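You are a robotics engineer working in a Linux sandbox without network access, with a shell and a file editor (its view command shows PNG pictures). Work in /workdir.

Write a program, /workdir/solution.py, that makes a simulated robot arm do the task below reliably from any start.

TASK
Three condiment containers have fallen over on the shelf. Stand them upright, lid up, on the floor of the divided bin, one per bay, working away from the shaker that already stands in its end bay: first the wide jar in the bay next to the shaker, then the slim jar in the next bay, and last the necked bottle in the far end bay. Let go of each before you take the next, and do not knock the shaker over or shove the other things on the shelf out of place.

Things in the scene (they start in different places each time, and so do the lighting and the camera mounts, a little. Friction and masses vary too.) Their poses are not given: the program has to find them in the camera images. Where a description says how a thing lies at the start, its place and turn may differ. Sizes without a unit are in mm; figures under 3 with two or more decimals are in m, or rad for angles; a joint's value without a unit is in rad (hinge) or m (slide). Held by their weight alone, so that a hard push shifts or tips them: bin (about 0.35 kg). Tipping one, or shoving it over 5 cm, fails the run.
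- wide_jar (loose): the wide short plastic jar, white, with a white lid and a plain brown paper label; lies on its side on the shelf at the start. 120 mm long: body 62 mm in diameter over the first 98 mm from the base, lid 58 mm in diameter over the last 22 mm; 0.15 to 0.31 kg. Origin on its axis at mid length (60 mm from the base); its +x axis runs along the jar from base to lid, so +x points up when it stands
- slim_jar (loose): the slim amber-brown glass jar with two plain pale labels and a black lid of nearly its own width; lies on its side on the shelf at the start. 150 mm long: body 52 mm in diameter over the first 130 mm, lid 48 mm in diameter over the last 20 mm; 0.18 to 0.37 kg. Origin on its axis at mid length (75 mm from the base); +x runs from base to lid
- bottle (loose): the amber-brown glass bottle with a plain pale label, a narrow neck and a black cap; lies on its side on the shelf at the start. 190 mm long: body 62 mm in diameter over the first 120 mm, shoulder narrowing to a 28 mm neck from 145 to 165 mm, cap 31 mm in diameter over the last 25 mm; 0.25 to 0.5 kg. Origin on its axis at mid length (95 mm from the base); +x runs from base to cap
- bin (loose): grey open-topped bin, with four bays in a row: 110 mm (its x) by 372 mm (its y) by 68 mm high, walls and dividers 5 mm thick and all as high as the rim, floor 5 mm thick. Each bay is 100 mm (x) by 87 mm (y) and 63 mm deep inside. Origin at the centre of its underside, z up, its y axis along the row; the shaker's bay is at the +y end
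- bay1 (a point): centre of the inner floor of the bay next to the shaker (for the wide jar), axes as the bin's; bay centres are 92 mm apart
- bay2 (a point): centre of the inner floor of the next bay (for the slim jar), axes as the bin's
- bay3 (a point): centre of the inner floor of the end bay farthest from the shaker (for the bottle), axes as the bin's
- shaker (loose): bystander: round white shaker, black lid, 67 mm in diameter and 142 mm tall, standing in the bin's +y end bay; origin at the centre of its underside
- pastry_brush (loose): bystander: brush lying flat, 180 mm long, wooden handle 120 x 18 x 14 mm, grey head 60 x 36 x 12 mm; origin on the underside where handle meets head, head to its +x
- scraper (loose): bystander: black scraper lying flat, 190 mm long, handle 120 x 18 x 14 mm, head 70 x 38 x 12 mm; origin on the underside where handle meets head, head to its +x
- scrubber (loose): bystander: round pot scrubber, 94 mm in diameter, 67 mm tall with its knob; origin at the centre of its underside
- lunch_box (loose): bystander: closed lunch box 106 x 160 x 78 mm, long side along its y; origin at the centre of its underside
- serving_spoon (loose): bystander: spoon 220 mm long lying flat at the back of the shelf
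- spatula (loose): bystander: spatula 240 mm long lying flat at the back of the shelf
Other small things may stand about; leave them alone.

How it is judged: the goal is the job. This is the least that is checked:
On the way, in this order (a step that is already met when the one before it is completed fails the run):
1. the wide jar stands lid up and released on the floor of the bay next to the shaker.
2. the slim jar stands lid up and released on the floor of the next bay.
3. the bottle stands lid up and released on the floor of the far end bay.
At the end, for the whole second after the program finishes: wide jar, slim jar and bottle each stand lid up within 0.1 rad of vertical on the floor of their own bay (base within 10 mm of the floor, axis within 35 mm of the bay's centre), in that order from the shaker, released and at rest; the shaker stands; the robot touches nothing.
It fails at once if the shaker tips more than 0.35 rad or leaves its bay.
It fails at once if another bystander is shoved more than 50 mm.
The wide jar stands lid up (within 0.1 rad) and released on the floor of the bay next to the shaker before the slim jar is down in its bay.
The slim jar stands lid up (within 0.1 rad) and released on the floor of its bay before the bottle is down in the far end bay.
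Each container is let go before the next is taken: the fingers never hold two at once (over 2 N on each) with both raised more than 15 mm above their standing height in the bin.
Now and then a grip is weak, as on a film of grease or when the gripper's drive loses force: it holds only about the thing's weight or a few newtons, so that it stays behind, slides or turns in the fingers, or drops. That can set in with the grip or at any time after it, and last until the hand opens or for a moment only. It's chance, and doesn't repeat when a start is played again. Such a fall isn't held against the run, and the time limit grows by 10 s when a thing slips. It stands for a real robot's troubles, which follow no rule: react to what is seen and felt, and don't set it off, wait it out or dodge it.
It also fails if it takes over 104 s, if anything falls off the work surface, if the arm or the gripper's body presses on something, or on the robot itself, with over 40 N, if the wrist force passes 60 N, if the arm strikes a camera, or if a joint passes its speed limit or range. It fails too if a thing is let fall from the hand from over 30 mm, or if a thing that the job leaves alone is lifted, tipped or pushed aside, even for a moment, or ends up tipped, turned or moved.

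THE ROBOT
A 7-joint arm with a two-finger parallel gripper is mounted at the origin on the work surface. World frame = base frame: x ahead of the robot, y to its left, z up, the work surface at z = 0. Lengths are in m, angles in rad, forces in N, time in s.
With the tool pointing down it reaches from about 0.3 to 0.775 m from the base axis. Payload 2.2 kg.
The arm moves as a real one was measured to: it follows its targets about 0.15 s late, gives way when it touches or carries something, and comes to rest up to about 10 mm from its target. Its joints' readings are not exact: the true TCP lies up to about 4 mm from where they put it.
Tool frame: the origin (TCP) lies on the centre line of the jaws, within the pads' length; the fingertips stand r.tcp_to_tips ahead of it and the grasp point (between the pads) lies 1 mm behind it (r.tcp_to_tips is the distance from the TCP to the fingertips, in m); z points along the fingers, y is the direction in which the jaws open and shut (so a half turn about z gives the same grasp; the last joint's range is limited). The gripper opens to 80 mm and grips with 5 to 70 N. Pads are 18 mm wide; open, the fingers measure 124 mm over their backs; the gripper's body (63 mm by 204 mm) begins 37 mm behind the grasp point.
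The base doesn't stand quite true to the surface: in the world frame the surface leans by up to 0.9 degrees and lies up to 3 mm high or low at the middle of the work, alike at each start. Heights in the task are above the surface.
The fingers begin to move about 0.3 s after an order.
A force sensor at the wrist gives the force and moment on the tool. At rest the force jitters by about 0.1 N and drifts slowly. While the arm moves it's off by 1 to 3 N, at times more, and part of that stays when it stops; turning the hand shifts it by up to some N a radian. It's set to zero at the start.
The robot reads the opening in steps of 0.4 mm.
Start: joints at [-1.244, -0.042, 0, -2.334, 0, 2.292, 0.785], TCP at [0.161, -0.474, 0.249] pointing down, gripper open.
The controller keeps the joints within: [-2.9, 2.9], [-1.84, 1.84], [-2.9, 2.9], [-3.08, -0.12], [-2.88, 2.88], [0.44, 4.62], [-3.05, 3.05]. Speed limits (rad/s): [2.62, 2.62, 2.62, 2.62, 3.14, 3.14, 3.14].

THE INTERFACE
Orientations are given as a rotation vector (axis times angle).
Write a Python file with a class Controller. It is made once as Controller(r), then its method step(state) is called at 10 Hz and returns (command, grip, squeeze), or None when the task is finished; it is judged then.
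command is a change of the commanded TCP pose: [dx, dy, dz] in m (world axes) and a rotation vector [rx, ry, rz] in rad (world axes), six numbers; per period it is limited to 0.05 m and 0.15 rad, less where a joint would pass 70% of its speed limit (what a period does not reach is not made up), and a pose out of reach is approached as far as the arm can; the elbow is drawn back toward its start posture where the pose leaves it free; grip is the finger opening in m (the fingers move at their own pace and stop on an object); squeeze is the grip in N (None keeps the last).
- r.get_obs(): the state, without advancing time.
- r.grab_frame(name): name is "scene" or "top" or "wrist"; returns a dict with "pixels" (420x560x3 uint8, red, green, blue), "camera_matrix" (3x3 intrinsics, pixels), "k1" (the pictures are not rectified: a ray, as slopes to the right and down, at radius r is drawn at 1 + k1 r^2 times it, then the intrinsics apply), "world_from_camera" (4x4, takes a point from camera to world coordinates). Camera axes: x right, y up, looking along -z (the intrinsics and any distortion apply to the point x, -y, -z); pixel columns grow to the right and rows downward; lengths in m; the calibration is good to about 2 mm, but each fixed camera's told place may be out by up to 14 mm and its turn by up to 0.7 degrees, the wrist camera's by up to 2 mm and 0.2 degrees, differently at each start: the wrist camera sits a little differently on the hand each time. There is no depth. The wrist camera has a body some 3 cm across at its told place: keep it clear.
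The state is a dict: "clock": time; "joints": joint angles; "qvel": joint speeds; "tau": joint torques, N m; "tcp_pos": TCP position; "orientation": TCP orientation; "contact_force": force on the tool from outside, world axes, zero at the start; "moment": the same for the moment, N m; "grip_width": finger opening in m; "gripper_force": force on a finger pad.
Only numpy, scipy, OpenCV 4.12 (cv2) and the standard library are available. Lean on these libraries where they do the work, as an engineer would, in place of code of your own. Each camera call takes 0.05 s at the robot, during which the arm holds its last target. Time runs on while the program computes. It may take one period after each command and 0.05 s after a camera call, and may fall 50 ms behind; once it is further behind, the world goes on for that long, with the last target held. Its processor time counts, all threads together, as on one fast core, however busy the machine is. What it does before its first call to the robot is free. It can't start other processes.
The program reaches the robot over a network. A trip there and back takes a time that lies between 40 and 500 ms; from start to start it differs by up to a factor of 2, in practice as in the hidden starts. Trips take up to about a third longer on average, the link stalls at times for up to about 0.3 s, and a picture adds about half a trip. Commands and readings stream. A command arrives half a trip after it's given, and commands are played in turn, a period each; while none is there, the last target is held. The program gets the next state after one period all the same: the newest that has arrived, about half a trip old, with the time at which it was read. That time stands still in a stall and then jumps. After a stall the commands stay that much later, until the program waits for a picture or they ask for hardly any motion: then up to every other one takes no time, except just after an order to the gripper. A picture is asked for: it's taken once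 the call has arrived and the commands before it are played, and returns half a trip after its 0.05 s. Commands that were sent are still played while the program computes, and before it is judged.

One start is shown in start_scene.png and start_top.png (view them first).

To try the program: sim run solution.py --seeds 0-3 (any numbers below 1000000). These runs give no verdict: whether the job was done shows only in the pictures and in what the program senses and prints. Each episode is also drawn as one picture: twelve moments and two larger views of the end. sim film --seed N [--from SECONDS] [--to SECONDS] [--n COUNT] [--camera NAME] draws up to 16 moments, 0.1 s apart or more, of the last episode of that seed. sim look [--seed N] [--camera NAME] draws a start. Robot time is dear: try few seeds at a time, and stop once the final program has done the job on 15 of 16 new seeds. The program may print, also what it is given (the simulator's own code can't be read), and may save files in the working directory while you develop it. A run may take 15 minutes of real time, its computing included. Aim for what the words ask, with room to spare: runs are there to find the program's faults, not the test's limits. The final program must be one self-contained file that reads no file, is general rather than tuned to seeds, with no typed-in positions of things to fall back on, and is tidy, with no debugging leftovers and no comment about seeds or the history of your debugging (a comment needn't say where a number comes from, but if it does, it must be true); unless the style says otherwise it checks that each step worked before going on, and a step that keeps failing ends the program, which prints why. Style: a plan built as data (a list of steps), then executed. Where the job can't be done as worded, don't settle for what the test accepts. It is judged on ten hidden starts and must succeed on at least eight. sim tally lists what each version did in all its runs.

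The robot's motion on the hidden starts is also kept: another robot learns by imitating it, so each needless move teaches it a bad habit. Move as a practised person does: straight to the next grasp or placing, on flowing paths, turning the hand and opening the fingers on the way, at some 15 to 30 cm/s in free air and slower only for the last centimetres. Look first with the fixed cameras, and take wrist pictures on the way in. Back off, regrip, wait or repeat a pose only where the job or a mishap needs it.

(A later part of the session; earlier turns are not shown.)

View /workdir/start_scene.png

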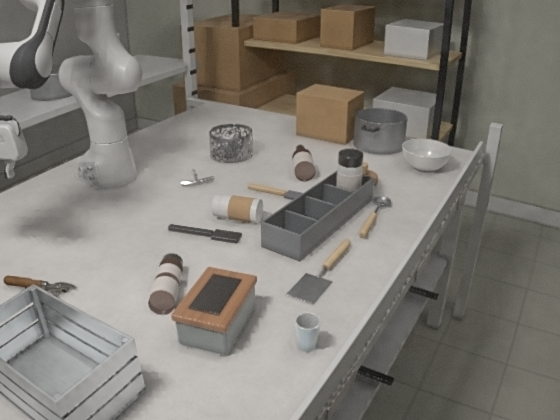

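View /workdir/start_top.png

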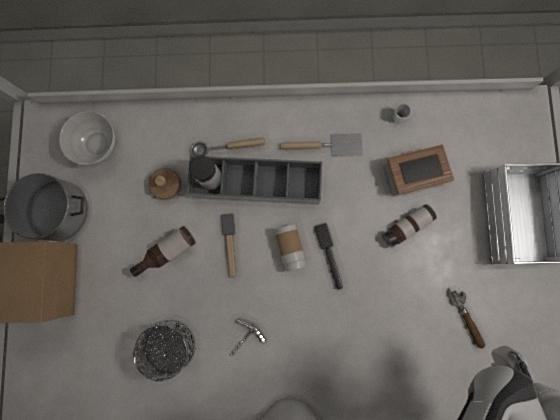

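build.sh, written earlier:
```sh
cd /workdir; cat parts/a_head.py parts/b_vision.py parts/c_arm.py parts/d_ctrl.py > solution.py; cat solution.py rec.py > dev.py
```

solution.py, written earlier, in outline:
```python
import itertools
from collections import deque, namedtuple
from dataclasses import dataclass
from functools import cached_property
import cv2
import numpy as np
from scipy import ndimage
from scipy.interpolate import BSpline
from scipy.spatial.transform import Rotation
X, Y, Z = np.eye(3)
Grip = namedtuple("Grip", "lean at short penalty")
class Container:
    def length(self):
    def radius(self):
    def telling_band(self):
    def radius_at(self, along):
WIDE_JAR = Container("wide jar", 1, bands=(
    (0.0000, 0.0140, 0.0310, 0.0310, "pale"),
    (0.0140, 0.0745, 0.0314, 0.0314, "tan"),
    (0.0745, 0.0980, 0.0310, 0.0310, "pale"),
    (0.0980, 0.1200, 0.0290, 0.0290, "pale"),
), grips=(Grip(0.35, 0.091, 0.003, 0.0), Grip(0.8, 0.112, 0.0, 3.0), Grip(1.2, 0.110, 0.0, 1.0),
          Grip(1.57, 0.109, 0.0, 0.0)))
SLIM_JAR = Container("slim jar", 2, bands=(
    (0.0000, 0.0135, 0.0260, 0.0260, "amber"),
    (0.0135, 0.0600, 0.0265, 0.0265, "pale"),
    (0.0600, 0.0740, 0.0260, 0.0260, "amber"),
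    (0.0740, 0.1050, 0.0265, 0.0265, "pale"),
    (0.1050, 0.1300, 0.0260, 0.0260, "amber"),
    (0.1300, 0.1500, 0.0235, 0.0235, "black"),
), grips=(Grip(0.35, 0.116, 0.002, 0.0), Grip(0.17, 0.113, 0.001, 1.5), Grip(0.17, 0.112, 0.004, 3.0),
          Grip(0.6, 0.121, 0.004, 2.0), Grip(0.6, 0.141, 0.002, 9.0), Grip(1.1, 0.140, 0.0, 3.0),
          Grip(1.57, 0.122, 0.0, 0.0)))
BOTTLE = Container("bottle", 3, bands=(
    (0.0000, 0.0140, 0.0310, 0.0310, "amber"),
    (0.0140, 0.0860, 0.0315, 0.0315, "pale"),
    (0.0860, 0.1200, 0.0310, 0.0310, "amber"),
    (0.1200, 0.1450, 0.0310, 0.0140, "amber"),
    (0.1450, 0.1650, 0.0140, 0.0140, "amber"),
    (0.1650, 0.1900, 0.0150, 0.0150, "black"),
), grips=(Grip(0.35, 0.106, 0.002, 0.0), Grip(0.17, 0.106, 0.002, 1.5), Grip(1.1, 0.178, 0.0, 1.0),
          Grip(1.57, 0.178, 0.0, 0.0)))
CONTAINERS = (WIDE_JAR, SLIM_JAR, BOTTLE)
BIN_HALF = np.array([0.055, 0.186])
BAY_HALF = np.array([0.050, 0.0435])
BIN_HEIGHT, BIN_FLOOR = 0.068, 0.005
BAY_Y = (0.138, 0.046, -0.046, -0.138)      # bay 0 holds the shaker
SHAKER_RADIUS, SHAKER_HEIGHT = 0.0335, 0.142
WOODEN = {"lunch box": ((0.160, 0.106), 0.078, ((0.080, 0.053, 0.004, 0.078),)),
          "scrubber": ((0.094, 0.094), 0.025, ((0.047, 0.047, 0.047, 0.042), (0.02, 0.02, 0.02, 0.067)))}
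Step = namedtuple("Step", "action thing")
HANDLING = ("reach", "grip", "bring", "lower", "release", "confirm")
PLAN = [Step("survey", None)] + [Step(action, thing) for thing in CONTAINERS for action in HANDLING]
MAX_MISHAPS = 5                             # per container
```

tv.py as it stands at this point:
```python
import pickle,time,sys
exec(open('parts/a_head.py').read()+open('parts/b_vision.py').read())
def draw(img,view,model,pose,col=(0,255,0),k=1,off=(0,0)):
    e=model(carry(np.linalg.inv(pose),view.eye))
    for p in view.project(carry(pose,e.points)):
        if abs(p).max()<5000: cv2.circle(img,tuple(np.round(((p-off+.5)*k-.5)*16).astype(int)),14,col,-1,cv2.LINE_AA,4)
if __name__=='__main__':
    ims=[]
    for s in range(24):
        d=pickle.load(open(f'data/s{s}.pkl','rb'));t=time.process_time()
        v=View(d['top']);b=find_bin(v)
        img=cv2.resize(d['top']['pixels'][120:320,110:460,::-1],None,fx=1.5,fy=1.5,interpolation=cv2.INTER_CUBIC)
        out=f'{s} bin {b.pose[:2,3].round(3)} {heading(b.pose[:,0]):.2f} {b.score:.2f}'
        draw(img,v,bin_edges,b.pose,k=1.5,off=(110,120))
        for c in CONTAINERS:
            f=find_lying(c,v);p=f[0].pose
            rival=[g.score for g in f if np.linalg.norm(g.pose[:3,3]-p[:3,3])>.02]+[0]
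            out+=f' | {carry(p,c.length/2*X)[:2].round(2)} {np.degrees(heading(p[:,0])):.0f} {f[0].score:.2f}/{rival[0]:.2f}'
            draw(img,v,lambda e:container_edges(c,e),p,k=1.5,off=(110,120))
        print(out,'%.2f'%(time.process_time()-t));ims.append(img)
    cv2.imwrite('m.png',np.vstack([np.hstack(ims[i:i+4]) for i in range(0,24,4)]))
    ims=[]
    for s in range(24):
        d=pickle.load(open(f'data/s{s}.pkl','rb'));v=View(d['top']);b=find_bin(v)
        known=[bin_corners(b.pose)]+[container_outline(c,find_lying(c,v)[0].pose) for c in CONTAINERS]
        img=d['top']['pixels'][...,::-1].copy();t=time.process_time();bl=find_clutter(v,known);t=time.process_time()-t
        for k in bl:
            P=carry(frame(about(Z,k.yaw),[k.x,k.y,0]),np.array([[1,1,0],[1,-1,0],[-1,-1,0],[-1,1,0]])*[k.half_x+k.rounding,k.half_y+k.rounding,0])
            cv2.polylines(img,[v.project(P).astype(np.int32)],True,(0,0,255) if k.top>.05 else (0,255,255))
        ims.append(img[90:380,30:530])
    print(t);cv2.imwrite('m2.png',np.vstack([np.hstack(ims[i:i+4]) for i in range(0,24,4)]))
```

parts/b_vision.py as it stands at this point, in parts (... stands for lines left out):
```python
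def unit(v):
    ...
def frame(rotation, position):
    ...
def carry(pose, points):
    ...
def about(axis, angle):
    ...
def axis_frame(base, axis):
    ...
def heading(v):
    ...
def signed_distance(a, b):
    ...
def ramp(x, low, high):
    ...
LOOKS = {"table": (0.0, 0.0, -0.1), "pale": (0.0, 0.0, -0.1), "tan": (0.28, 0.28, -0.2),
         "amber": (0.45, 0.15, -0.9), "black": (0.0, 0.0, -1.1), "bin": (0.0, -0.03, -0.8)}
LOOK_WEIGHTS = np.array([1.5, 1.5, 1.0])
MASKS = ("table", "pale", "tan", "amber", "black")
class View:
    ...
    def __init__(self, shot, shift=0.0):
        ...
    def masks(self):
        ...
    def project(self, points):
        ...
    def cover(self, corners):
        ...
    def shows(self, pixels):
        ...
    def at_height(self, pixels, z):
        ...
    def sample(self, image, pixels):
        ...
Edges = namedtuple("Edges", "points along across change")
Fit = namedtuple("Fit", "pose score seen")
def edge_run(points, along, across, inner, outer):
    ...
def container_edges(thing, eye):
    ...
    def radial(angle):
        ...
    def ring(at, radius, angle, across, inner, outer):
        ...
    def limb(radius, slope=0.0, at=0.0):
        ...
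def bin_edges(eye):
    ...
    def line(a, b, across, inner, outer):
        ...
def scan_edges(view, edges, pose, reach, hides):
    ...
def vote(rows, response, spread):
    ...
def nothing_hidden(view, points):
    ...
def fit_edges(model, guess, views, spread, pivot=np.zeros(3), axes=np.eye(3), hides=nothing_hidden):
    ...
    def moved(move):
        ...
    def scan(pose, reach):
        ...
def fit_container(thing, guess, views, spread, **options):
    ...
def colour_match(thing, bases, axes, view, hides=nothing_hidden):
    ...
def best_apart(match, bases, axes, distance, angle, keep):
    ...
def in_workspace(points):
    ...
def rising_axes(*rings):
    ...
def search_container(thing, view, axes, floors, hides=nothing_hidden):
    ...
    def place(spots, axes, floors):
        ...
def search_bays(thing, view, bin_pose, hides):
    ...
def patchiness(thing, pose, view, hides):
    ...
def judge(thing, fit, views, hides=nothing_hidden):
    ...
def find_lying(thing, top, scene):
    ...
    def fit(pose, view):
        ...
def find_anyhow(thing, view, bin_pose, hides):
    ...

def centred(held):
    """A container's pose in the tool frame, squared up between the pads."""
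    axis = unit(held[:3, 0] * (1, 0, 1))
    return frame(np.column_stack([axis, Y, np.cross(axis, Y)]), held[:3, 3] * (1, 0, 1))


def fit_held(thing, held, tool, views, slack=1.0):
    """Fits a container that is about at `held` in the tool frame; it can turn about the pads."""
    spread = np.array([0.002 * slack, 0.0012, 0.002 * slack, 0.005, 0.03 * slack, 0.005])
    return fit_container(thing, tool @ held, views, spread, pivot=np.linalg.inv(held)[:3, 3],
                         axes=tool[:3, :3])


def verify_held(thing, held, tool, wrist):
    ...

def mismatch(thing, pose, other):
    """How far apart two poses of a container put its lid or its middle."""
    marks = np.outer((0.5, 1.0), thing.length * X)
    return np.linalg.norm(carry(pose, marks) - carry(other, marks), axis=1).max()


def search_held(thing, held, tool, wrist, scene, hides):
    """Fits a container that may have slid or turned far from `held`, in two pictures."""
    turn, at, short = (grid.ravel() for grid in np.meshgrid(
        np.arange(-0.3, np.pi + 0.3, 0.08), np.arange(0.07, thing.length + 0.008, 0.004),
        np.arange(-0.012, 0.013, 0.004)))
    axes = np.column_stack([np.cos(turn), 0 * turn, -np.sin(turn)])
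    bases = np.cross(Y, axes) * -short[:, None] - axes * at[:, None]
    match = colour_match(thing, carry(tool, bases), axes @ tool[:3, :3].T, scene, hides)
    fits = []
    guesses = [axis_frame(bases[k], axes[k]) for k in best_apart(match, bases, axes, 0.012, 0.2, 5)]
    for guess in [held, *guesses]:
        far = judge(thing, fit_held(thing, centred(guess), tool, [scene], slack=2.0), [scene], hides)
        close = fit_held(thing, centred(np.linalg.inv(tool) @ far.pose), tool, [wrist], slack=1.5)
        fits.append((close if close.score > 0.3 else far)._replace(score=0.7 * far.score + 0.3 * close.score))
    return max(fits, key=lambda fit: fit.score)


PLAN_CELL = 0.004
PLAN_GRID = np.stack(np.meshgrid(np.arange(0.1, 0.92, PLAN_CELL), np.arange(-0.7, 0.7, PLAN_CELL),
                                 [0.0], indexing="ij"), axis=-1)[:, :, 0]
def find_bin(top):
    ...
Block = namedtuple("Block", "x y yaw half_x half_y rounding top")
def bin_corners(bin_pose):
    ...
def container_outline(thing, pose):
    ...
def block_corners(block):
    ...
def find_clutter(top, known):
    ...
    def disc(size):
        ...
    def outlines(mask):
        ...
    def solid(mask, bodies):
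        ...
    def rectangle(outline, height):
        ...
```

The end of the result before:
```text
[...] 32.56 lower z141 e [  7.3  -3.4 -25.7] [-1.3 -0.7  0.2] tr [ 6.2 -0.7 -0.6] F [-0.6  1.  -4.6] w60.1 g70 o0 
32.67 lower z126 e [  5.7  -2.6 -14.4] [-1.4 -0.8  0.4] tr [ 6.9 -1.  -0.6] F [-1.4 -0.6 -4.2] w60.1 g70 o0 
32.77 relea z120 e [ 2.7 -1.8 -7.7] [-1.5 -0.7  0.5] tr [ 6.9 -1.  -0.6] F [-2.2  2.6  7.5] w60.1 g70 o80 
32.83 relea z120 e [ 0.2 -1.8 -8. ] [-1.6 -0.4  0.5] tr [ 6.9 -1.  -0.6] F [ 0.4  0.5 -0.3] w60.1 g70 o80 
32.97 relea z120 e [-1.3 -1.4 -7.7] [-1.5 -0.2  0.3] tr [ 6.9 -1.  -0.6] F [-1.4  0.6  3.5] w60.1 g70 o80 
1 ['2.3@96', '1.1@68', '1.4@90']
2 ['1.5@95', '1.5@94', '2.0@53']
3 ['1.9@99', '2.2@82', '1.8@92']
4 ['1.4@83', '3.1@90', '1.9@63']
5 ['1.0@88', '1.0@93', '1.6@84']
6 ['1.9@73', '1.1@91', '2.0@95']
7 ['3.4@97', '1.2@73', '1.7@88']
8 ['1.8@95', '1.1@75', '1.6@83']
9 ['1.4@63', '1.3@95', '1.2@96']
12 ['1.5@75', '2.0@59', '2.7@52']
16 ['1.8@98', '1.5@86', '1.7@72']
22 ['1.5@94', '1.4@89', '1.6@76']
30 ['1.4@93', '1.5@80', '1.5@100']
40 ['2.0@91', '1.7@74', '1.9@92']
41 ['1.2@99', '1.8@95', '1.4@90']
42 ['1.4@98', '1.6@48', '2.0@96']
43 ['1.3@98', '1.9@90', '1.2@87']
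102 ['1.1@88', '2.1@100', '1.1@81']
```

```bash
cd /workdir && cat > tb.py <<'E'
import pickle,sys
from solution import *
np.set_printoptions(precision=0,suppress=True,linewidth=200)
T={c.name:c for c in CONTAINERS}
def load(s):
    log,fr=pickle.load(open(f'data/r{s}.pkl','rb'));l=log[0]
    mount=np.linalg.inv(frame(Rotation.from_rotvec(l['orientation']).as_matrix(),l['tcp_pos']))@fr[2]['world_from_camera']
    out=[]
    for i,f in enumerate(fr):
        if i<3 or not any(x[0]=='bin' for x in f['fits']): continue
        c=Controller(None);v=View(f);tool=v.pose@np.linalg.inv(mount);th=T[f['act'][1]]
        for side in (-1,1): v.cover(carry(tool,finger_corners(f['width']-.004,side)))
        nx=fr[i+1] if i+1<len(fr) else f
        c.poses={T[n]:p for n,p in (f if i>3 else nx)['poses'].items()};c.placed={t for t in CONTAINERS if t.bay<th.bay+(f['act'][0]=='confirm')}
        if f['act'][0]=='bring': c.poses[th]=tool@f['held']
        if f['act'][0]=='confirm': c.poses[th]=nx['poses'][th.name]
        if f['act'][0]=='reach' and i==3: c.poses[th]=max((x for x in f['fits'] if x[0]==th.name),key=lambda x:x[2])[1]
        out.append((f,c,v,[x for x in f['fits'] if x[0]=='bin'][-1]))
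    return fr,out
if __name__=='__main__':
    import solution
    fe=solution.fit_edges;last=[]
    def w(*a,**k): o=fe(*a,**k);last.append(o);return o
    solution.fit_edges=w
    fr,out=load(102);ref=out[-1][3][1];b=out[3][3][1]
    for f,c,v,x in out[4:]:
        c.bin=b;c.refit_bin(v,.003 if f['act'][0]=='confirm' else .005);b=c.bin
        print(f['act'],'%.2f'%last[-1].score,last[-1].seen,(bay_floor(b,2)-bay_floor(ref,2))*1000,(bay_floor(b,3)-bay_floor(ref,3))*1000)
    for f,c,v,x in out:
        o=[]
        for a in np.arange(0,6.2,np.pi/4):
            c.bin=x[1].copy();c.bin[:2,3]+=.012*np.array([np.cos(a),np.sin(a)]);c.refit_bin(v,.003 if f['act'][0]=='confirm' else .005)
            o.append('%2.0f/%.2f'%(np.linalg.norm(last[-1].pose[:2,3]-x[1][:2,3])*1000,last[-1].score))
        print(f['act'][0][:5],'%.2f %3d'%(x[2],x[4]),*o)
E
python3 tb.py
```

```text
('bring', 'slim jar') 0.71 103 [ 0. -1. -2.] [ 1. -1. -2.]
('confirm', 'slim jar') 0.91 202 [-1. -5. -2.] [-1. -5. -1.]
('reach', 'bottle') 0.67 58 [-3. -5. -1.] [-3. -5. -1.]
('bring', 'bottle') 0.96 72 [ 1.  1. -1.] [ 1.  1. -1.]
('confirm', 'bottle') 0.80 175 [ 0.  4. -1.] [ 0.  4. -1.]
reach 0.00   0 12/0.00 12/0.00 12/0.00 12/0.00 12/0.00 12/0.00 12/0.00 12/0.00
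bring 0.66 169  1/0.66  3/0.63  1/0.69  1/0.70  1/0.71  1/0.71  1/0.71  1/0.70
confi 0.91 116  5/0.47  9/0.87  6/0.93  6/0.94  5/0.62  8/0.91 13/0.90  8/0.91
reach 0.49  27 10/0.60 10/0.59  5/0.30 10/0.32 11/0.34 11/0.29  5/0.37 12/0.00
bring 0.71  97  3/0.65  0/0.70  0/0.71  3/0.65  0/0.72  0/0.73  0/0.73  0/0.72
confi 0.91 202  5/0.52  9/0.92 11/0.92  8/0.92  5/0.58  8/0.92 12/0.91  7/0.92
reach 0.67  58  0/0.68 19/0.76 19/0.77 21/0.47 11/0.35 16/0.59  1/0.65  1/0.65
bring 0.96  72  0/0.96  0/0.96  0/0.96  0/0.96  0/0.96  0/0.96  0/0.96  0/0.96
confi 0.78 173  5/0.54  7/0.54 11/0.74  7/0.43  5/0.43 11/0.42 10/0.80 11/0.56
```

```bash
cd /workdir && cat > th5.py <<'E'
import pickle,sys,time
from solution import *
np.set_printoptions(precision=2,suppress=True,linewidth=200)
T={c.name:c for c in CONTAINERS};res={}
def tr(h): return np.arctan2(-h[2,0],h[0,0])
for s in (1,2,3,4,5,6,7,8,9,12,16,22,30,31,32,33,34,35,40,41,42,43,102):
    log,fr=pickle.load(open(f'data/r{s}.pkl','rb'))
    l=log[0];mount=np.linalg.inv(frame(Rotation.from_rotvec(l['orientation']).as_matrix(),l['tcp_pos']))@fr[2]['world_from_camera'];seen=set()
    for f in fr[3:]:
        if f['act'][0]=='bring' and f['name']=='wrist' and f['act'][1] not in seen and f['held'] is not None:
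            if abs(f['width']-(.05 if 'slim' in f['act'][1] else .0605))>.0015: continue
            seen.add(f['act'][1])
            v=View(f);tool=v.pose@np.linalg.inv(mount);th=T[f['act'][1]];h=f['held']
            for side in (-1,1): v.cover(carry(tool,finger_corners(f['width']-.004,side)))
            o=''
            for slide,turn in ((0.0, 0.0), (0.012, 0.0), (0.0, 0.2), (0.004, 0.45)):
                ft=fit_held(th, frame(about(Y, turn), 0) @ h @ frame(np.eye(3), -slide * X), tool, [v]);g=np.linalg.inv(tool)@ft.pose
                d=(np.linalg.inv(h)@g)[:3,3]*1000
                o+=' | %.2f t%+.2f s%+3.0f b%+3.0f'%(ft.score,tr(g)-tr(h),d[0],d[2])
            res.setdefault(th.name,[]).append('%3d'%s+o)
for k,v in res.items(): print(k,*v,sep='\n')
E
python3 th5.py
```

```text
wide jar
  1 | 0.54 t+0.00 s -2 b +0 | 0.29 t+0.02 s -7 b +6 | 0.40 t+0.20 s +1 b+17 | 0.27 t+0.44 s +8 b+43
  2 | 0.65 t+0.00 s -0 b -1 | 0.29 t+0.01 s -6 b +4 | 0.53 t+0.19 s +2 b+16 | 0.29 t+0.44 s +9 b+42
  3 | 0.80 t-0.00 s +0 b -1 | 0.34 t+0.02 s -6 b +7 | 0.59 t+0.19 s +2 b+16 | 0.30 t+0.44 s +9 b+41
  4 | 0.89 t+0.01 s -0 b +2 | 0.07 t+0.00 s-10 b +2 | 0.62 t+0.19 s +3 b+17 | 0.47 t+0.44 s+10 b+42
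  5 | 0.46 t-0.00 s -1 b -1 | 0.31 t+0.02 s -7 b +6 | 0.34 t+0.20 s +1 b+18 | 0.28 t+0.44 s +8 b+43
  6 | 0.57 t+0.01 s -0 b -1 | 0.23 t+0.01 s -7 b +5 | 0.53 t+0.19 s +3 b+15 | 0.45 t+0.44 s +8 b+42
  7 | 0.73 t+0.01 s +1 b -0 | 0.29 t+0.01 s -6 b +6 | 0.57 t+0.20 s +3 b+16 | 0.32 t+0.44 s+10 b+42
  8 | 0.32 t+0.00 s -2 b -2 | 0.37 t+0.03 s -6 b +6 | 0.43 t+0.20 s +0 b+17 | 0.33 t+0.45 s +7 b+43
  9 | 0.52 t+0.00 s -1 b -1 | 0.29 t+0.01 s -7 b +5 | 0.39 t+0.20 s +1 b+17 | 0.30 t+0.44 s +9 b+42
 12 | 0.90 t+0.01 s -2 b -0 | 0.59 t+0.01 s -5 b +3 | 0.74 t+0.19 s +1 b+15 | 0.49 t+0.44 s +9 b+39
 16 | 0.73 t+0.02 s +1 b +2 | 0.12 t-0.00 s -8 b +4 | 0.62 t+0.19 s +3 b+17 | 0.40 t+0.44 s+10 b+42
 22 | 0.77 t-0.00 s -1 b -0 | 0.43 t+0.02 s -5 b +7 | 0.56 t+0.19 s +2 b+17 | 0.32 t+0.44 s +9 b+42
 30 | 0.75 t-0.01 s -2 b -4 | 0.47 t-0.00 s -4 b +0 | 0.57 t+0.20 s +1 b+14 | 0.33 t+0.45 s +7 b+41
 31 | 0.59 t-0.00 s -1 b -1 | 0.04 t+0.00 s-12 b +0 | 0.39 t+0.19 s +1 b+17 | 0.26 t+0.44 s +8 b+42
 33 | 0.78 t+0.00 s -0 b -0 | 0.50 t+0.02 s -4 b +6 | 0.61 t+0.19 s +2 b+17 | 0.39 t+0.44 s +8 b+42
 34 | 0.66 t+0.00 s +0 b +1 | 0.08 t-0.00 s-11 b +1 | 0.57 t+0.20 s +4 b+17 | 0.40 t+0.44 s+10 b+41
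 35 | 0.90 t+0.00 s -1 b +0 | 0.46 t+0.02 s -6 b +8 | 0.68 t+0.19 s +2 b+17 | 0.30 t+0.44 s +9 b+41
 40 | 0.48 t+0.00 s -1 b -2 | 0.23 t+0.02 s -7 b +6 | 0.33 t+0.20 s +1 b+16 | 0.29 t+0.44 s +7 b+41
 41 | 0.83 t+0.01 s -0 b -0 | 0.25 t+0.01 s -6 b +6 | 0.53 t+0.19 s +2 b+16 | 0.34 t+0.45 s +8 b+42
 42 | 0.71 t-0.00 s -1 b -1 | 0.37 t+0.03 s -5 b +7 | 0.51 t+0.19 s +2 b+16 | 0.34 t+0.45 s +9 b+41
 43 | 0.58 t+0.00 s -0 b -2 | 0.35 t+0.02 s -7 b +7 | 0.37 t+0.20 s +2 b+16 | 0.33 t+0.44 s +8 b+42
102 | 0.67 t+0.00 s -1 b -1 | 0.29 t+0.01 s -7 b +6 | 0.51 t+0.19 s +2 b+15 | 0.36 t+0.44 s +8 b+41
slim jar
  1 | 0.87 t+0.00 s +0 b -1 | 0.37 t+0.02 s -5 b +6 | 0.59 t+0.19 s +3 b+22 | 0.52 t+0.43 s+13 b+52
  2 | 0.77 t+0.01 s +0 b +0 | 0.21 t-0.01 s -9 b +3 | 0.63 t+0.18 s +2 b+22 | 0.55 t+0.43 s+11 b+53
  3 | 0.79 t+0.00 s -0 b -1 | 0.25 t+0.00 s -8 b +4 | 0.65 t+0.18 s +2 b+22 | 0.49 t+0.42 s+11 b+52
  4 | 0.83 t-0.00 s +0 b -1 | 0.29 t-0.00 s -7 b +5 | 0.61 t+0.19 s +3 b+22 | 0.50 t+0.42 s+11 b+53
  5 | 0.84 t-0.01 s -0 b -2 | 0.16 t-0.01 s -8 b +3 | 0.61 t+0.19 s +3 b+22 | 0.51 t+0.43 s+12 b+53
  6 | 0.86 t+0.00 s -0 b -1 | 0.29 t-0.00 s-12 b -0 | 0.54 t+0.17 s +2 b+18 | 0.43 t+0.44 s+11 b+50
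  7 | 0.82 t+0.02 s +1 b +2 | 0.26 t-0.01 s -8 b +4 | 0.73 t+0.18 s +3 b+22 | 0.57 t+0.43 s+13 b+53
  8 | 0.87 t+0.00 s +1 b -1 | 0.43 t+0.01 s -5 b +6 | 0.64 t+0.19 s +3 b+21 | 0.56 t+0.42 s+12 b+52
  9 | 0.86 t+0.00 s -0 b -0 | 0.18 t-0.00 s-11 b +0 | 0.60 t+0.19 s +2 b+22 | 0.49 t+0.43 s+11 b+54
 12 | 0.86 t-0.01 s +0 b -2 | 0.25 t+0.01 s -8 b +0 | 0.41 t+0.18 s +2 b+21 | 0.36 t+0.43 s+11 b+51
 16 | 0.83 t+0.00 s +0 b -1 | 0.30 t+0.00 s -7 b +4 | 0.72 t+0.19 s +5 b+21 | 0.54 t+0.43 s+14 b+52
 22 | 0.77 t-0.00 s -1 b -1 | 0.27 t+0.01 s -9 b +1 | 0.46 t+0.15 s +0 b+20 | 0.35 t+0.43 s+11 b+50
 30 | 0.62 t+0.00 s -2 b -4 | 0.59 t+0.01 s -7 b +2 | 0.72 t+0.22 s +1 b+22 | 0.86 t+0.44 s+10 b+52
 31 | 0.88 t+0.00 s +0 b -1 | 0.29 t-0.00 s-10 b +2 | 0.65 t+0.18 s +2 b+21 | 0.57 t+0.43 s+11 b+53
 32 | 0.85 t+0.01 s -0 b -1 | 0.45 t-0.00 s -4 b +4 | 0.59 t+0.17 s +1 b+21 | 0.50 t+0.43 s+13 b+51
 33 | 0.90 t+0.01 s -0 b -1 | 0.44 t+0.01 s -6 b +6 | 0.64 t+0.19 s +2 b+22 | 0.59 t+0.42 s+10 b+52
 34 | 0.89 t-0.01 s +0 b -2 | 0.18 t+0.00 s-10 b +1 | 0.50 t+0.18 s +3 b+20 | 0.34 t+0.44 s+12 b+51
 35 | 0.88 t+0.01 s +1 b -1 | 0.28 t-0.00 s -8 b +3 | 0.63 t+0.19 s +3 b+22 | 0.59 t+0.43 s+13 b+53
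 40 | 0.87 t-0.00 s -0 b -3 | 0.58 t+0.04 s -2 b +6 | 0.47 t+0.19 s +3 b+18 | 0.38 t+0.43 s+11 b+49
 41 | 0.85 t-0.00 s +1 b -1 | 0.23 t+0.00 s -7 b +4 | 0.65 t+0.19 s +4 b+22 | 0.52 t+0.43 s+13 b+53
 42 | 0.83 t+0.00 s -1 b -1 | 0.23 t-0.00 s -7 b +3 | 0.61 t+0.19 s +2 b+22 | 0.21 t+0.43 s+10 b+51
 43 | 0.86 t+0.00 s +1 b -2 | 0.22 t-0.00 s-10 b +1 | 0.50 t+0.18 s +3 b+20 | 0.37 t+0.43 s+11 b+51
102 | 0.85 t+0.00 s -0 b -1 | 0.22 t+0.00 s-13 b +0 | 0.58 t+0.18 s +3 b+19 | 0.41 t+0.43 s+12 b+49
bottle
  1 | 0.70 t-0.01 s -1 b -2 | 0.31 t+0.01 s-10 b -0 | 0.33 t+0.20 s +3 b+20 | 0.10 t+0.43 s +7 b+47
  2 | 0.61 t+0.01 s +0 b -0 | 0.39 t-0.00 s -9 b -3 | 0.36 t+0.18 s +3 b+20 | 0.21 t+0.42 s +6 b+47
  3 | 0.50 t-0.00 s -0 b -1 | 0.41 t-0.02 s-10 b -2 | 0.27 t+0.19 s +3 b+21 | 0.12 t+0.44 s +7 b+47
  4 | 0.51 t+0.01 s +0 b -1 | 0.30 t+0.00 s -8 b +1 | 0.14 t+0.20 s +2 b+20 | 0.14 t+0.43 s +7 b+45
  5 | 0.57 t+0.01 s -1 b +0 | 0.40 t+0.01 s-10 b -0 | 0.22 t+0.21 s +3 b+21 | 0.12 t+0.44 s +7 b+47
  6 | 0.73 t+0.01 s -4 b -0 | 0.27 t+0.02 s -8 b +4 | 0.40 t+0.15 s -2 b+17 | 0.18 t+0.43 s +8 b+47
  7 | 0.60 t-0.01 s +0 b -2 | 0.37 t-0.01 s -9 b -2 | 0.26 t+0.18 s +3 b+20 | 0.10 t+0.45 s +7 b+48
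  8 | 0.69 t-0.02 s -0 b -2 | 0.33 t-0.01 s -9 b +0 | 0.24 t+0.20 s +3 b+21 | 0.13 t+0.43 s +8 b+46
  9 | 0.65 t+0.00 s -0 b -1 | 0.32 t+0.01 s-12 b +0 | 0.28 t+0.17 s +2 b+21 | 0.19 t+0.43 s +7 b+47
 12 | 0.66 t-0.00 s +1 b +0 | 0.22 t-0.01 s-10 b -1 | 0.24 t+0.19 s +2 b+22 | 0.18 t+0.43 s +7 b+47
 16 | 0.67 t-0.02 s -0 b -3 | 0.27 t+0.01 s -9 b -0 | 0.26 t+0.19 s +3 b+21 | 0.08 t+0.42 s +7 b+46
 22 | 0.61 t+0.00 s -1 b -0 | 0.37 t+0.01 s-10 b +0 | 0.23 t+0.18 s +2 b+20 | 0.11 t+0.44 s +7 b+46
 30 | 0.15 t+0.02 s -0 b +1 | 0.18 t+0.00 s-13 b +0 | 0.13 t+0.21 s +4 b+21 | 0.65 t+0.47 s+13 b+47
 31 | 0.58 t+0.01 s +1 b -1 | 0.41 t-0.01 s-10 b +1 | 0.23 t+0.19 s -1 b+20 | 0.24 t+0.44 s +6 b+46
 33 | 0.50 t+0.02 s -0 b +0 | 0.29 t+0.01 s-10 b +0 | 0.23 t+0.20 s +3 b+21 | 0.12 t+0.45 s +6 b+48
 34 | 0.44 t+0.04 s -2 b +3 | 0.19 t-0.01 s -8 b +1 | 0.37 t+0.19 s +0 b+20 | 0.09 t+0.44 s +4 b+47
 35 | 0.70 t+0.00 s -1 b +0 | 0.34 t-0.01 s-10 b -2 | 0.31 t+0.15 s +1 b+18 | 0.08 t+0.45 s +7 b+48
 40 | 0.69 t+0.00 s +0 b -3 | 0.33 t+0.01 s-11 b -1 | 0.39 t+0.17 s +3 b+19 | 0.12 t+0.43 s +6 b+48
 41 | 0.67 t-0.01 s -0 b -2 | 0.31 t+0.02 s -9 b +1 | 0.28 t+0.18 s +3 b+21 | 0.06 t+0.44 s +7 b+47
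 42 | 0.35 t-0.02 s -2 b -1 | 0.17 t+0.02 s -9 b +1 | 0.63 t+0.17 s -0 b+21 | 0.15 t+0.46 s +7 b+49
 43 | 0.52 t+0.01 s +1 b -2 | 0.27 t+0.00 s-10 b -0 | 0.14 t+0.23 s +2 b+22 | 0.09 t+0.44 s +8 b+46
102 | 0.78 t+0.04 s -5 b +3 | 0.29 t+0.04 s -6 b +5 | 0.55 t+0.10 s -4 b+12 | 0.14 t+0.44 s +7 b+47
```

```bash
cd /workdir && cat > th6.py <<'E'
import pickle,sys,time
from solution import *
T={c.name:c for c in CONTAINERS};D=[]
def tr(h): return np.arctan2(-h[2,0],h[0,0])
for s in (1,2,3,4,5,6,7,8,9,12,16,22,30,31,33,34,35,40,41,42,43,102):
    log,fr=pickle.load(open(f'data/r{s}.pkl','rb'))
    l=log[0];mount=np.linalg.inv(frame(Rotation.from_rotvec(l['orientation']).as_matrix(),l['tcp_pos']))@fr[2]['world_from_camera'];seen=set()
    for f in fr[3:]:
        if f['act'][0]=='bring' and f['name']=='wrist' and f['act'][1] not in seen and f['held'] is not None:
            if abs(f['width']-(.05 if 'slim' in f['act'][1] else .0605))>.0015: continue
            seen.add(f['act'][1])
            v=View(f);tool=v.pose@np.linalg.inv(mount)
            for side in (-1,1): v.cover(carry(tool,finger_corners(f['width']-.004,side)))
            D.append((s,T[f['act'][1]],f['held'],tool,v))
if __name__=='__main__':
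  for sp in ((.003,.0012,.001,.005,.1,.005),(.003,.0012,.002,.005,.15,.005),(.003,.0012,.0005,.005,.1,.005)):
    print(sp)
    for th in CONTAINERS:
      for t0 in (0,-.15,.15):
        o=[]
        for s,t,h,tool,v in D:
            if t is not th: continue
            g=frame(about(Y,t0),0)@h
            ft=fit_container(th,tool@g,[v],sp,pivot=np.linalg.inv(g)[:3,3],axes=(tool@g)[:3,:3])
            o.append('%3.0f'%((np.linalg.inv(tool@h)@ft.pose)[2,3]*1000))
        print(th.name[:4],'%5.2f'%t0,*o)
E
python3 th6.py
```

```text
(0.003, 0.0012, 0.001, 0.005, 0.1, 0.005)
wide  0.00   1  -2   2   2  -1  -0   2   7   2   1   5  -1  -6  -1   0   2   0   5   1  -1   1  -0
wide -0.15  -3  -3  -2   2  -4  -3  -2  -3  -2  -1   3  -2  -8  -2  -1  -0  -1  -1  -1  -2  -4  -2
wide  0.15   6   2   3   5   9   5   5  20   6   3   7   3   5   2   4   4   2   9   2   2   6   3
slim  0.00   1   2   5   0  -2  -0   7   2   0  -1   1  -0  20   1   2  -1   2  -0  -0   1   0   0
slim -0.15  -0   0   0  -1  -3  -0   5   0  -1  -2  -1  -1 -23  -1   0  -2   0  -1  -1  -0  -0  -0
slim  0.15   3   6   7   2   1   0   9   3   2  -1   3   0  36   3   4  -1   4   0   1   3   0   1
bott  0.00  -0   1  -0   3   1   3   1  -2   0  -0  -2   0   2   1   4   1   0   1  -1  15   2   6
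bott -0.15   4  -0   2   4   4   1   4  -3  -0  -3  -3   8 -27   7   2 -13  -0  -4   4 -12   3 -12
bott  0.15   1   7   7   4   2   4   5   5   3   5   5   6   9  -5   4   2   2   3   2  16   1   5
(0.003, 0.0012, 0.002, 0.005, 0.15, 0.005)
wide  0.00   2  -3   1   4   1   2   1  11   1   1   6  -0  -6  -0   0   2   1  -2   0  -1  -1  -0
wide -0.15  -0  -2  -1   2  -3  -1   0   5  -2  -0   4  -1  -7  -1  -1   1  -0  -4  -0  -1  -2  -2
wide  0.15   7  -0   1   3   5   3   2  18   2   2   7   2  -2   1   1   3   1   4   2   0  -0   1
slim  0.00  -1   1   3  -1  -3  -2   7  -1  -1  -2  -1  -1  29  -0   1  -3  -0  -3  -1  -0  -1  -1
slim -0.15  -2   0   2  -2  -4  -1   6  -1  -1  -2  -3  -1 -19  -2  -1  -3  -1  -3  -2  -1  -2  -1
slim  0.15  -0   3   5  -0  -2  -1   9   0   0  -2   0  -1  34   0   2  -3   2  -3  -1   1  -1  -1
bott  0.00  -3  -4  -0  -2   0   0  -3  -3   0   0  -3  -0   4  -1   1  -1   0  -2  -2  -2  -3   5
bott -0.15   3  -3   3   4   7  12   5  -3   1  -0   2   6 -27   7   9 -16   3  -7   5 -11   4 -10
bott  0.15  -0   7   0   3  -3   2   2   7   2   6   5   3  21  -7   0   1   1  -1  -1  20  -1   4
(0.003, 0.0012, 0.0005, 0.005, 0.1, 0.005)
wide  0.00   1   0   1   5  -1   0   0   7   1   1   5  -0  -8   0   1   3   0   5   1  -0  -1   2
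wide -0.15  -3  -3  -2  -0  -5  -3  -3  -4  -5  -1   4  -2 -10  -2  -2   0   0   1  -2  -2  -7  -2
wide  0.15   7   2   4   8  11   5   6  21  11   3   7   4  11   4   2   4   3  10   3   2   9   6
slim  0.00   6   4   6   2   0   2   7   5   1  -0   4   1  22   5   6   1   5   4   2   3   3   3
slim -0.15   4   2   1   1  -1   2   6   4  -0  -1   2  -0 -20   4   2   1   4   4   1   1   3   2
slim  0.15   8   6   8   4   2   3   8   7   2   0   5   1  37   6   8   1   7   5   2   5   4   3
bott  0.00   0   2   0   1   2   4   1  -2   2  -0  -1   1   4   3   5   5  -0   3   2  -5   4   6
bott -0.15   8  -7   4   5   4   1   3  -3   2  -1  -1   9 -27   7  14 -16   1   3   8 -12   4   1
bott  0.15   2  14   1   4   0   5   5   4   4   4   4   2  10  -5   4   4   1   6   3  14   2   7
```

```bash
cd /workdir && python3 - <<'E'
p='parts/b_vision.py';s=open(p).read()
a=s.index('def fit_held');b=s.index('def search_held')
s=s[:a]+'''def fit_held(thing, held, tool, view, slide, turn):
    """Fits a container that is at `held` in the tool frame, give or take a slide and a turn."""
    guess = tool @ held
    return fit_container(thing, guess, [view], (slide, 0.0012, 0.7 * slide, 0.005, turn, 0.005),
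                         pivot=np.linalg.inv(held)[:3, 3], axes=guess[:3, :3])


def verify_held(thing, held, tool, wrist):
    """The best fit in a wrist picture, starting from `held` and from some slips away from it."""
    fits = [fit_held(thing, frame(about(Y, turn), 0) @ held @ frame(np.eye(3), -slide * X), tool, wrist,
                     0.003, 0.12) for slide, turn in ((0, 0), (0.01, 0), (0, 0.12), (0.002, 0.27), (0.004, 0.45))]
    return max(fits, key=lambda fit: fit.score - 3 * base_offset(fit.pose, tool @ held))


def base_offset(pose, other):
    return np.linalg.norm(pose[:3, 3] - other[:3, 3])


'''+s[b:]
s=s.replace("fit_held(thing, centred(guess), tool, [scene], slack=2.0)","fit_held(thing, centred(guess), tool, scene, 0.005, 0.06)").replace("tool, [wrist], slack=1.5)","tool, wrist, 0.004, 0.04)")
open(p,'w').write(s)
E
sh build.sh; cat > th7.py <<'E'
from th6 import *
for th in CONTAINERS:
  print('seed'.ljust(16),*['%8d'%s for s,t,*_ in D if t is th])
  for sl,t0 in ((0,0),(0,-.07),(0,-.15),(0,-.3),(0,.1),(.005,-.1),(.012,0)):
    o=[];tt=time.process_time()
    for s,t,h,tool,v in D:
        if t is not th: continue
        g=frame(about(Y,t0),0)@h@frame(np.eye(3),sl*X);ft=verify_held(th,g,tool,v);d=(np.linalg.inv(tool@h)@ft.pose)[:3,3]*1000
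        o.append('%3.0f,%2.0f/%d'%(d[2],d[0],ft.score*10))
    print(th.name[:4],'%5.3f %5.2f'%(sl,t0),*o)
print((time.process_time()-tt)/len(o))
E
python3 th7.py
```

```text
seed                    1        2        3        4        5        6        7        8        9       12       16       22       30       31       33       34       35       40       41       42       43      102
wide 0.000  0.00   1,-2/5   0,-0/6   1, 0/8   4,-0/9   0,-1/4   1,-0/5   0, 1/7  23,-0/5   1,-1/5   1,-2/9   6, 1/7  -0,-1/7   2,-1/7   1,-1/6   1,-1/8   3, 0/6   2,-1/8  -2,-1/4   0,-0/8   1,-1/7  -1,-0/5   1,-1/6
wide 0.000 -0.07   0,-2/5  -3,-0/6   3, 0/8   4,-0/9   3,-1/4  -1,-1/6   1, 1/7  12,-1/4  -1,-1/5  -0,-2/8   4, 1/7  -1,-1/7  -1,-2/7   0,-1/6  -0,-1/8   4, 0/6   1,-1/8  -3,-0/4  -0, 0/8  -2,-1/7  -2,-0/5   1,-1/6
wide 0.000 -0.15   1,-2/5  -2,-0/6   1, 0/8   3,-0/9   5,-1/4  -3,-1/6  -1, 0/7   7,-2/4  -1,-1/5  -1,-2/9   3, 1/7  -2,-1/7  -3,-2/7   1,-1/6   0,-0/8  -0, 0/6   0,-1/9  -5,-0/4  -1, 0/8  -1,-1/6   1,-0/5   1,-1/6
wide 0.000 -0.30   1,-2/5   1,-0/6   2, 0/8   3,-0/9   4,-1/4  -3,-1/5  -3, 0/7  -3,-3/3  -2,-1/5  -1,-2/9   5, 1/7  -0,-1/7  -7,-2/7   2,-1/6   0,-1/8   4, 0/6  -1,-1/9  -2,-1/4  -0, 0/8  -2,-1/7   1,-0/5  -4,-1/6
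wide 0.000  0.10   4,-2/5  -1,-0/6   2, 0/8   4,-0/9   5,-1/4   2,-1/5   4, 1/7  20,-0/4   8,-0/5   2,-2/9   6, 1/7   1,-1/7  -1,-2/7   1,-1/6   1,-1/7   3, 0/6   3,-1/8   3,-0/4   3, 0/8   3,-1/6   0,-0/6   1,-1/6
wide 0.005 -0.10   1,-2/5  -1, 0/6   1, 0/8   3,-0/9   2,-1/4  -1,-0/5  -1, 1/7   1,-1/4  -0,-1/5  -1,-2/9   5, 1/7  -1,-0/7   3,-1/7   1,-1/6  -1,-0/8   1, 0/6  -1,-1/8  -2,-0/4  -0,-0/8  -1,-1/7  -0,-0/5  -2,-1/6
wide 0.012  0.00   1,-2/5  -1,-0/6   2, 1/8   3,-0/9   1,-1/4   1,-0/5   2, 1/7   6,-1/4   1,-1/5   1,-2/8   4, 1/7  -0,-0/7  -5,-2/7  -1,-1/5   0,-0/8   2, 1/6   1,-1/8  -2,-0/4  -0, 0/8  -0,-1/7  -1,-0/5   3,-0/6
seed                    1        2        3        4        5        6        7        8        9       12       16       22       30       31       33       34       35       40       41       42       43      102
slim 0.000  0.00  -1, 0/8   0, 0/7   3,-0/8  -1, 0/8  -2,-0/8  -0,-0/8   9, 1/8   2, 1/9   0,-0/8  -1, 0/8   2, 0/8  -0,-1/8  48, 9/8  -1, 0/8  -0,-0/8  -2, 0/9  -1, 1/8  -2,-0/8   1, 1/8   1,-1/8  -1, 1/8  -0,-0/8
slim 0.000 -0.07  -2, 0/8   9, 0/8   2,-0/8  -1,-0/8  -4, 0/8  -1,-0/8  12, 1/9  -1, 1/9   0,-0/8  -1, 0/8  -2, 0/8  -0,-1/7  41, 6/8  -1, 0/8  -1,-0/8  -2, 0/9  -1, 1/8  -2,-0/8  -1, 1/8  -0,-1/8  -1, 1/8  -1,-0/8
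slim 0.000 -0.15  -2, 0/8   4,-0/8   2,-0/8  -1,-0/8  -4, 0/8  -1,-0/8   6, 1/8  -2, 1/8   1,-0/8  -0, 0/8   2, 0/8  -1,-1/7  44, 8/8  -1, 0/8  -1,-0/8  -3, 1/8  -1, 1/8  -2,-0/8  -2, 0/8  -0,-1/8  -1, 1/8  -1,-0/8
slim 0.000 -0.30  -3, 0/8   1, 0/8   2,-0/7  -3,-0/8  -4, 0/8  -2, 0/9   7, 1/8  -2, 1/9  -0,-0/8  -2, 0/8  -3, 0/8  -2,-1/8  28, 1/7  -3, 0/8  -2,-0/8  -3, 1/9  -0, 1/9  -3,-0/8  -4, 1/8  -2,-1/9  -1, 1/8  -2, 0/8
slim 0.000  0.10   1, 0/8   7,-0/7   8,-0/8   5, 0/8  -3, 0/8  -1,-0/8  11, 1/8   3, 1/9   1,-0/8  -1, 0/8   2, 0/8  -0,-1/7  46, 8/8   1, 0/8   3,-1/8  -2, 0/8   7, 1/8  -2,-0/8   3, 1/8   4,-1/8  -1, 1/8  -0,-0/8
slim 0.005 -0.10  -3, 0/8  -2,-0/8   1,-0/7  -2, 0/8  -4, 0/8  -1,-0/8   6, 1/8  -3, 1/8  -3,-0/8  -2, 0/8  -1, 0/8   1,-1/8  41, 7/8  -1, 0/8  -0,-0/8  -3, 1/9  -1, 1/8  -3,-0/9  -3, 1/8  -2,-1/8  -2, 1/8  -1,-0/8
slim 0.012  0.00  -2, 0/8   1, 0/7   2,-0/8  -1, 0/8  -3, 0/8  -1,-0/8   6, 1/8  -1, 1/8  -0,-0/8  -2, 0/8  -1, 0/8  -0,-1/7  25, 1/7  -0, 0/8  -1,-0/8  -2, 0/9  -0, 1/8  -3,-0/8  -1, 1/8   0,-1/8  -2, 1/8  -1,-0/8
seed                    1        2        3        4        5        6        7        8        9       12       16       22       30       31       33       34       35       40       41       42       43      102
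bott 0.000  0.00  -1,-1/7  -4, 0/6  -1,-0/5  -2,-1/5   1,-1/5   1,-4/7  -3, 0/6  -3,-0/7  -0,-0/6   0, 1/6  -3,-0/6  -0,-1/6  48,13/6  -1, 1/5   1,-0/5  -1,-4/7   0,-1/7  -2, 0/6  -3,-0/6  21,-0/6   3, 1/5   4,-5/7
bott 0.000 -0.07  -2,-1/7  -4, 0/6  -0,-0/5  -2,-1/5   0,-1/5   1,-4/7  -3, 0/6  -3,-0/7   1,-0/6  -0, 1/6  -3,-0/6  -1,-1/6  47,11/4  -0, 1/5   1,-0/4  -1,-4/6   0,-1/6  -2, 0/6  -3,-0/6  21,-0/6  -2, 1/5   4,-5/7
bott 0.000 -0.15  -3,-1/7  -4, 0/6   0,-0/6  -1, 0/5   0,-1/5   1,-4/7  -3, 0/6  -3,-0/7  -1,-0/6  -4, 0/7  -3,-0/6  -0,-1/6  -2,-3/1  -1, 1/5   1,-0/5   1,-4/6   0,-1/7  -2, 0/6  -3,-0/6  20,-0/6  -3, 1/5   4,-5/7
bott 0.000 -0.30  -2,-1/7  -4, 0/6  -0,-0/5  -2,-1/5   0,-1/5   0,-4/7  -3, 0/6  -3,-0/6  -0,-0/6  -3, 0/7  -3,-0/6  -0,-1/6 -28, 3/1  -0, 0/5   0,-0/5  -1,-4/6  -0,-1/7  -2, 0/6  -3,-0/6  21,-0/6  -1, 1/5   4,-5/7
bott 0.000  0.10  -2,-1/6  -2, 0/6  -1,-0/5  -2,-1/5   1,-1/5   1,-4/7  -3, 0/6  -2,-0/7   0,-0/5   0, 1/6  -3,-0/6   9, 3/3  47,13/6  -1, 1/6   1,-0/4   1,-4/6   0,-1/7  -1, 0/6  -2,-0/6  20,-0/6   1, 1/4   4,-5/7
bott 0.005 -0.10  -2,-1/7   0, 0/6  -0,-0/5  -2,-1/5   0,-1/5   3,-4/6  -3, 0/6  -3,-0/6  -2,-0/6  -4, 0/7  -3,-0/6  -3, 1/4 -10,-2/2  -1, 1/5   1, 0/5   1,-4/6   0,-1/7  -2, 0/7  -2,-0/6  -9,-2/4   1, 1/5   5,-4/6
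bott 0.012  0.00  -2,-1/6  -4, 0/6  -4,-0/5  -2, 0/5  -0, 1/5   4,-3/6  -3, 0/6  -3,-0/6  -2,-0/6   0, 1/6  -3,-0/6  -3, 1/4  51,24/3  -1, 1/5   1,-0/4   6,-1/3   0,-1/6  -2, 0/6  -3,-0/6   3, 1/2   1, 3/4   4,-5/7
0.03433042831818189
```

```bash
cd /workdir && cat > tr.py <<'E'
import pickle,sys,itertools
from solution import *
np.set_printoptions(precision=1,suppress=True,linewidth=220)
R={}
for s in (sys.argv[1:] or (1,2,3,4,5,6,7,8,9,12,16,22,30,31,33,40,41,42,43,102)):
    log,fr=pickle.load(open(f'data/r{s}.pkl','rb'))
    for k,g in itertools.groupby(log,lambda l:l['act']):
        if k[0]!='lower': continue
        g=list(g);h=g[-1]['held'];goal=(hand_frame(g[-1]['target'])@h)[:3,3]
        P=np.array([(frame(Rotation.from_rotvec(l['orientation']).as_matrix(),l['tcp_pos'])@h)[:3,3] for l in g]);i=np.argmax(P[:,2]);P=P[i:]
        z=P[:,2]-P[-1,2]
        R.setdefault(k[1],[]).append([np.interp(-zz,-z,P[:,j]-goal[j])*1000 for zz in (.075,.063,.03,0) for j in (0,1)]+[g[-1]['target'][3]])
for k,v in R.items():
    v=np.array(v);print(k,'mean',v.mean(0),'sd',v.std(0));print('   y at rim',v[:,3]);print('   x at rim',v[:,2])
E
python3 tr.py
```

```text
wide jar mean [-3.6  3.3 -4.6  3.2 -8.3  3.2 -0.6  1.9  1.3] sd [2.4 1.5 2.  1.6 1.3 2.4 1.1 1.2 0.1]
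   y at rim [ 4.2  5.   4.1  5.1  3.7  0.5  3.3  2.5  1.2  1.4  3.1  2.6  4.7  3.9  3.3  3.1  4.3  4.2  5.7 -1. ]
   x at rim [-2.4 -3.  -3.  -0.6 -4.4 -6.6 -5.  -2.2 -5.8 -7.2 -8.4 -5.6 -5.3 -3.  -4.8 -4.8 -7.7 -2.4 -3.5 -5.8]
slim jar mean [-4.7  3.  -4.6  3.1 -8.4  3.1 -2.   1.8  1.1] sd [3.1 1.9 2.2 1.9 2.2 2.4 2.5 1.2 0.2]
   y at rim [-0.7  2.7  2.6  4.3  3.9  4.1  6.8 -0.4  3.3  0.4  3.5  3.1  2.5  6.1  4.1  2.6  0.8  3.8  2.6  5.4]
   x at rim [ -7.   -3.7  -4.2  -1.1  -4.3  -4.3  -3.5  -5.3  -1.6  -4.2  -1.6  -5.8 -11.1  -4.6  -6.5  -4.1  -6.8  -5.   -3.9  -2.4]
bottle mean [-5.1  4.3 -4.4  3.9 -8.2  3.6 -1.5  1.7  0.8] sd [3.5 1.8 2.6 2.2 2.7 3.1 2.9 2.2 0.2]
   y at rim [4.7 7.  7.8 0.8 2.2 4.8 2.  5.2 4.  1.4 0.9 4.8 1.5 1.1 2.1 6.1 4.2 6.8 5.  5.7]
   x at rim [ -3.5  -2.   -2.3  -6.4  -4.3  -3.7  -4.8  -2.6  -4.1  -5.2  -4.8  -1.2 -13.4  -8.4  -5.4  -3.8  -2.6  -4.4  -1.9  -4.2]
```

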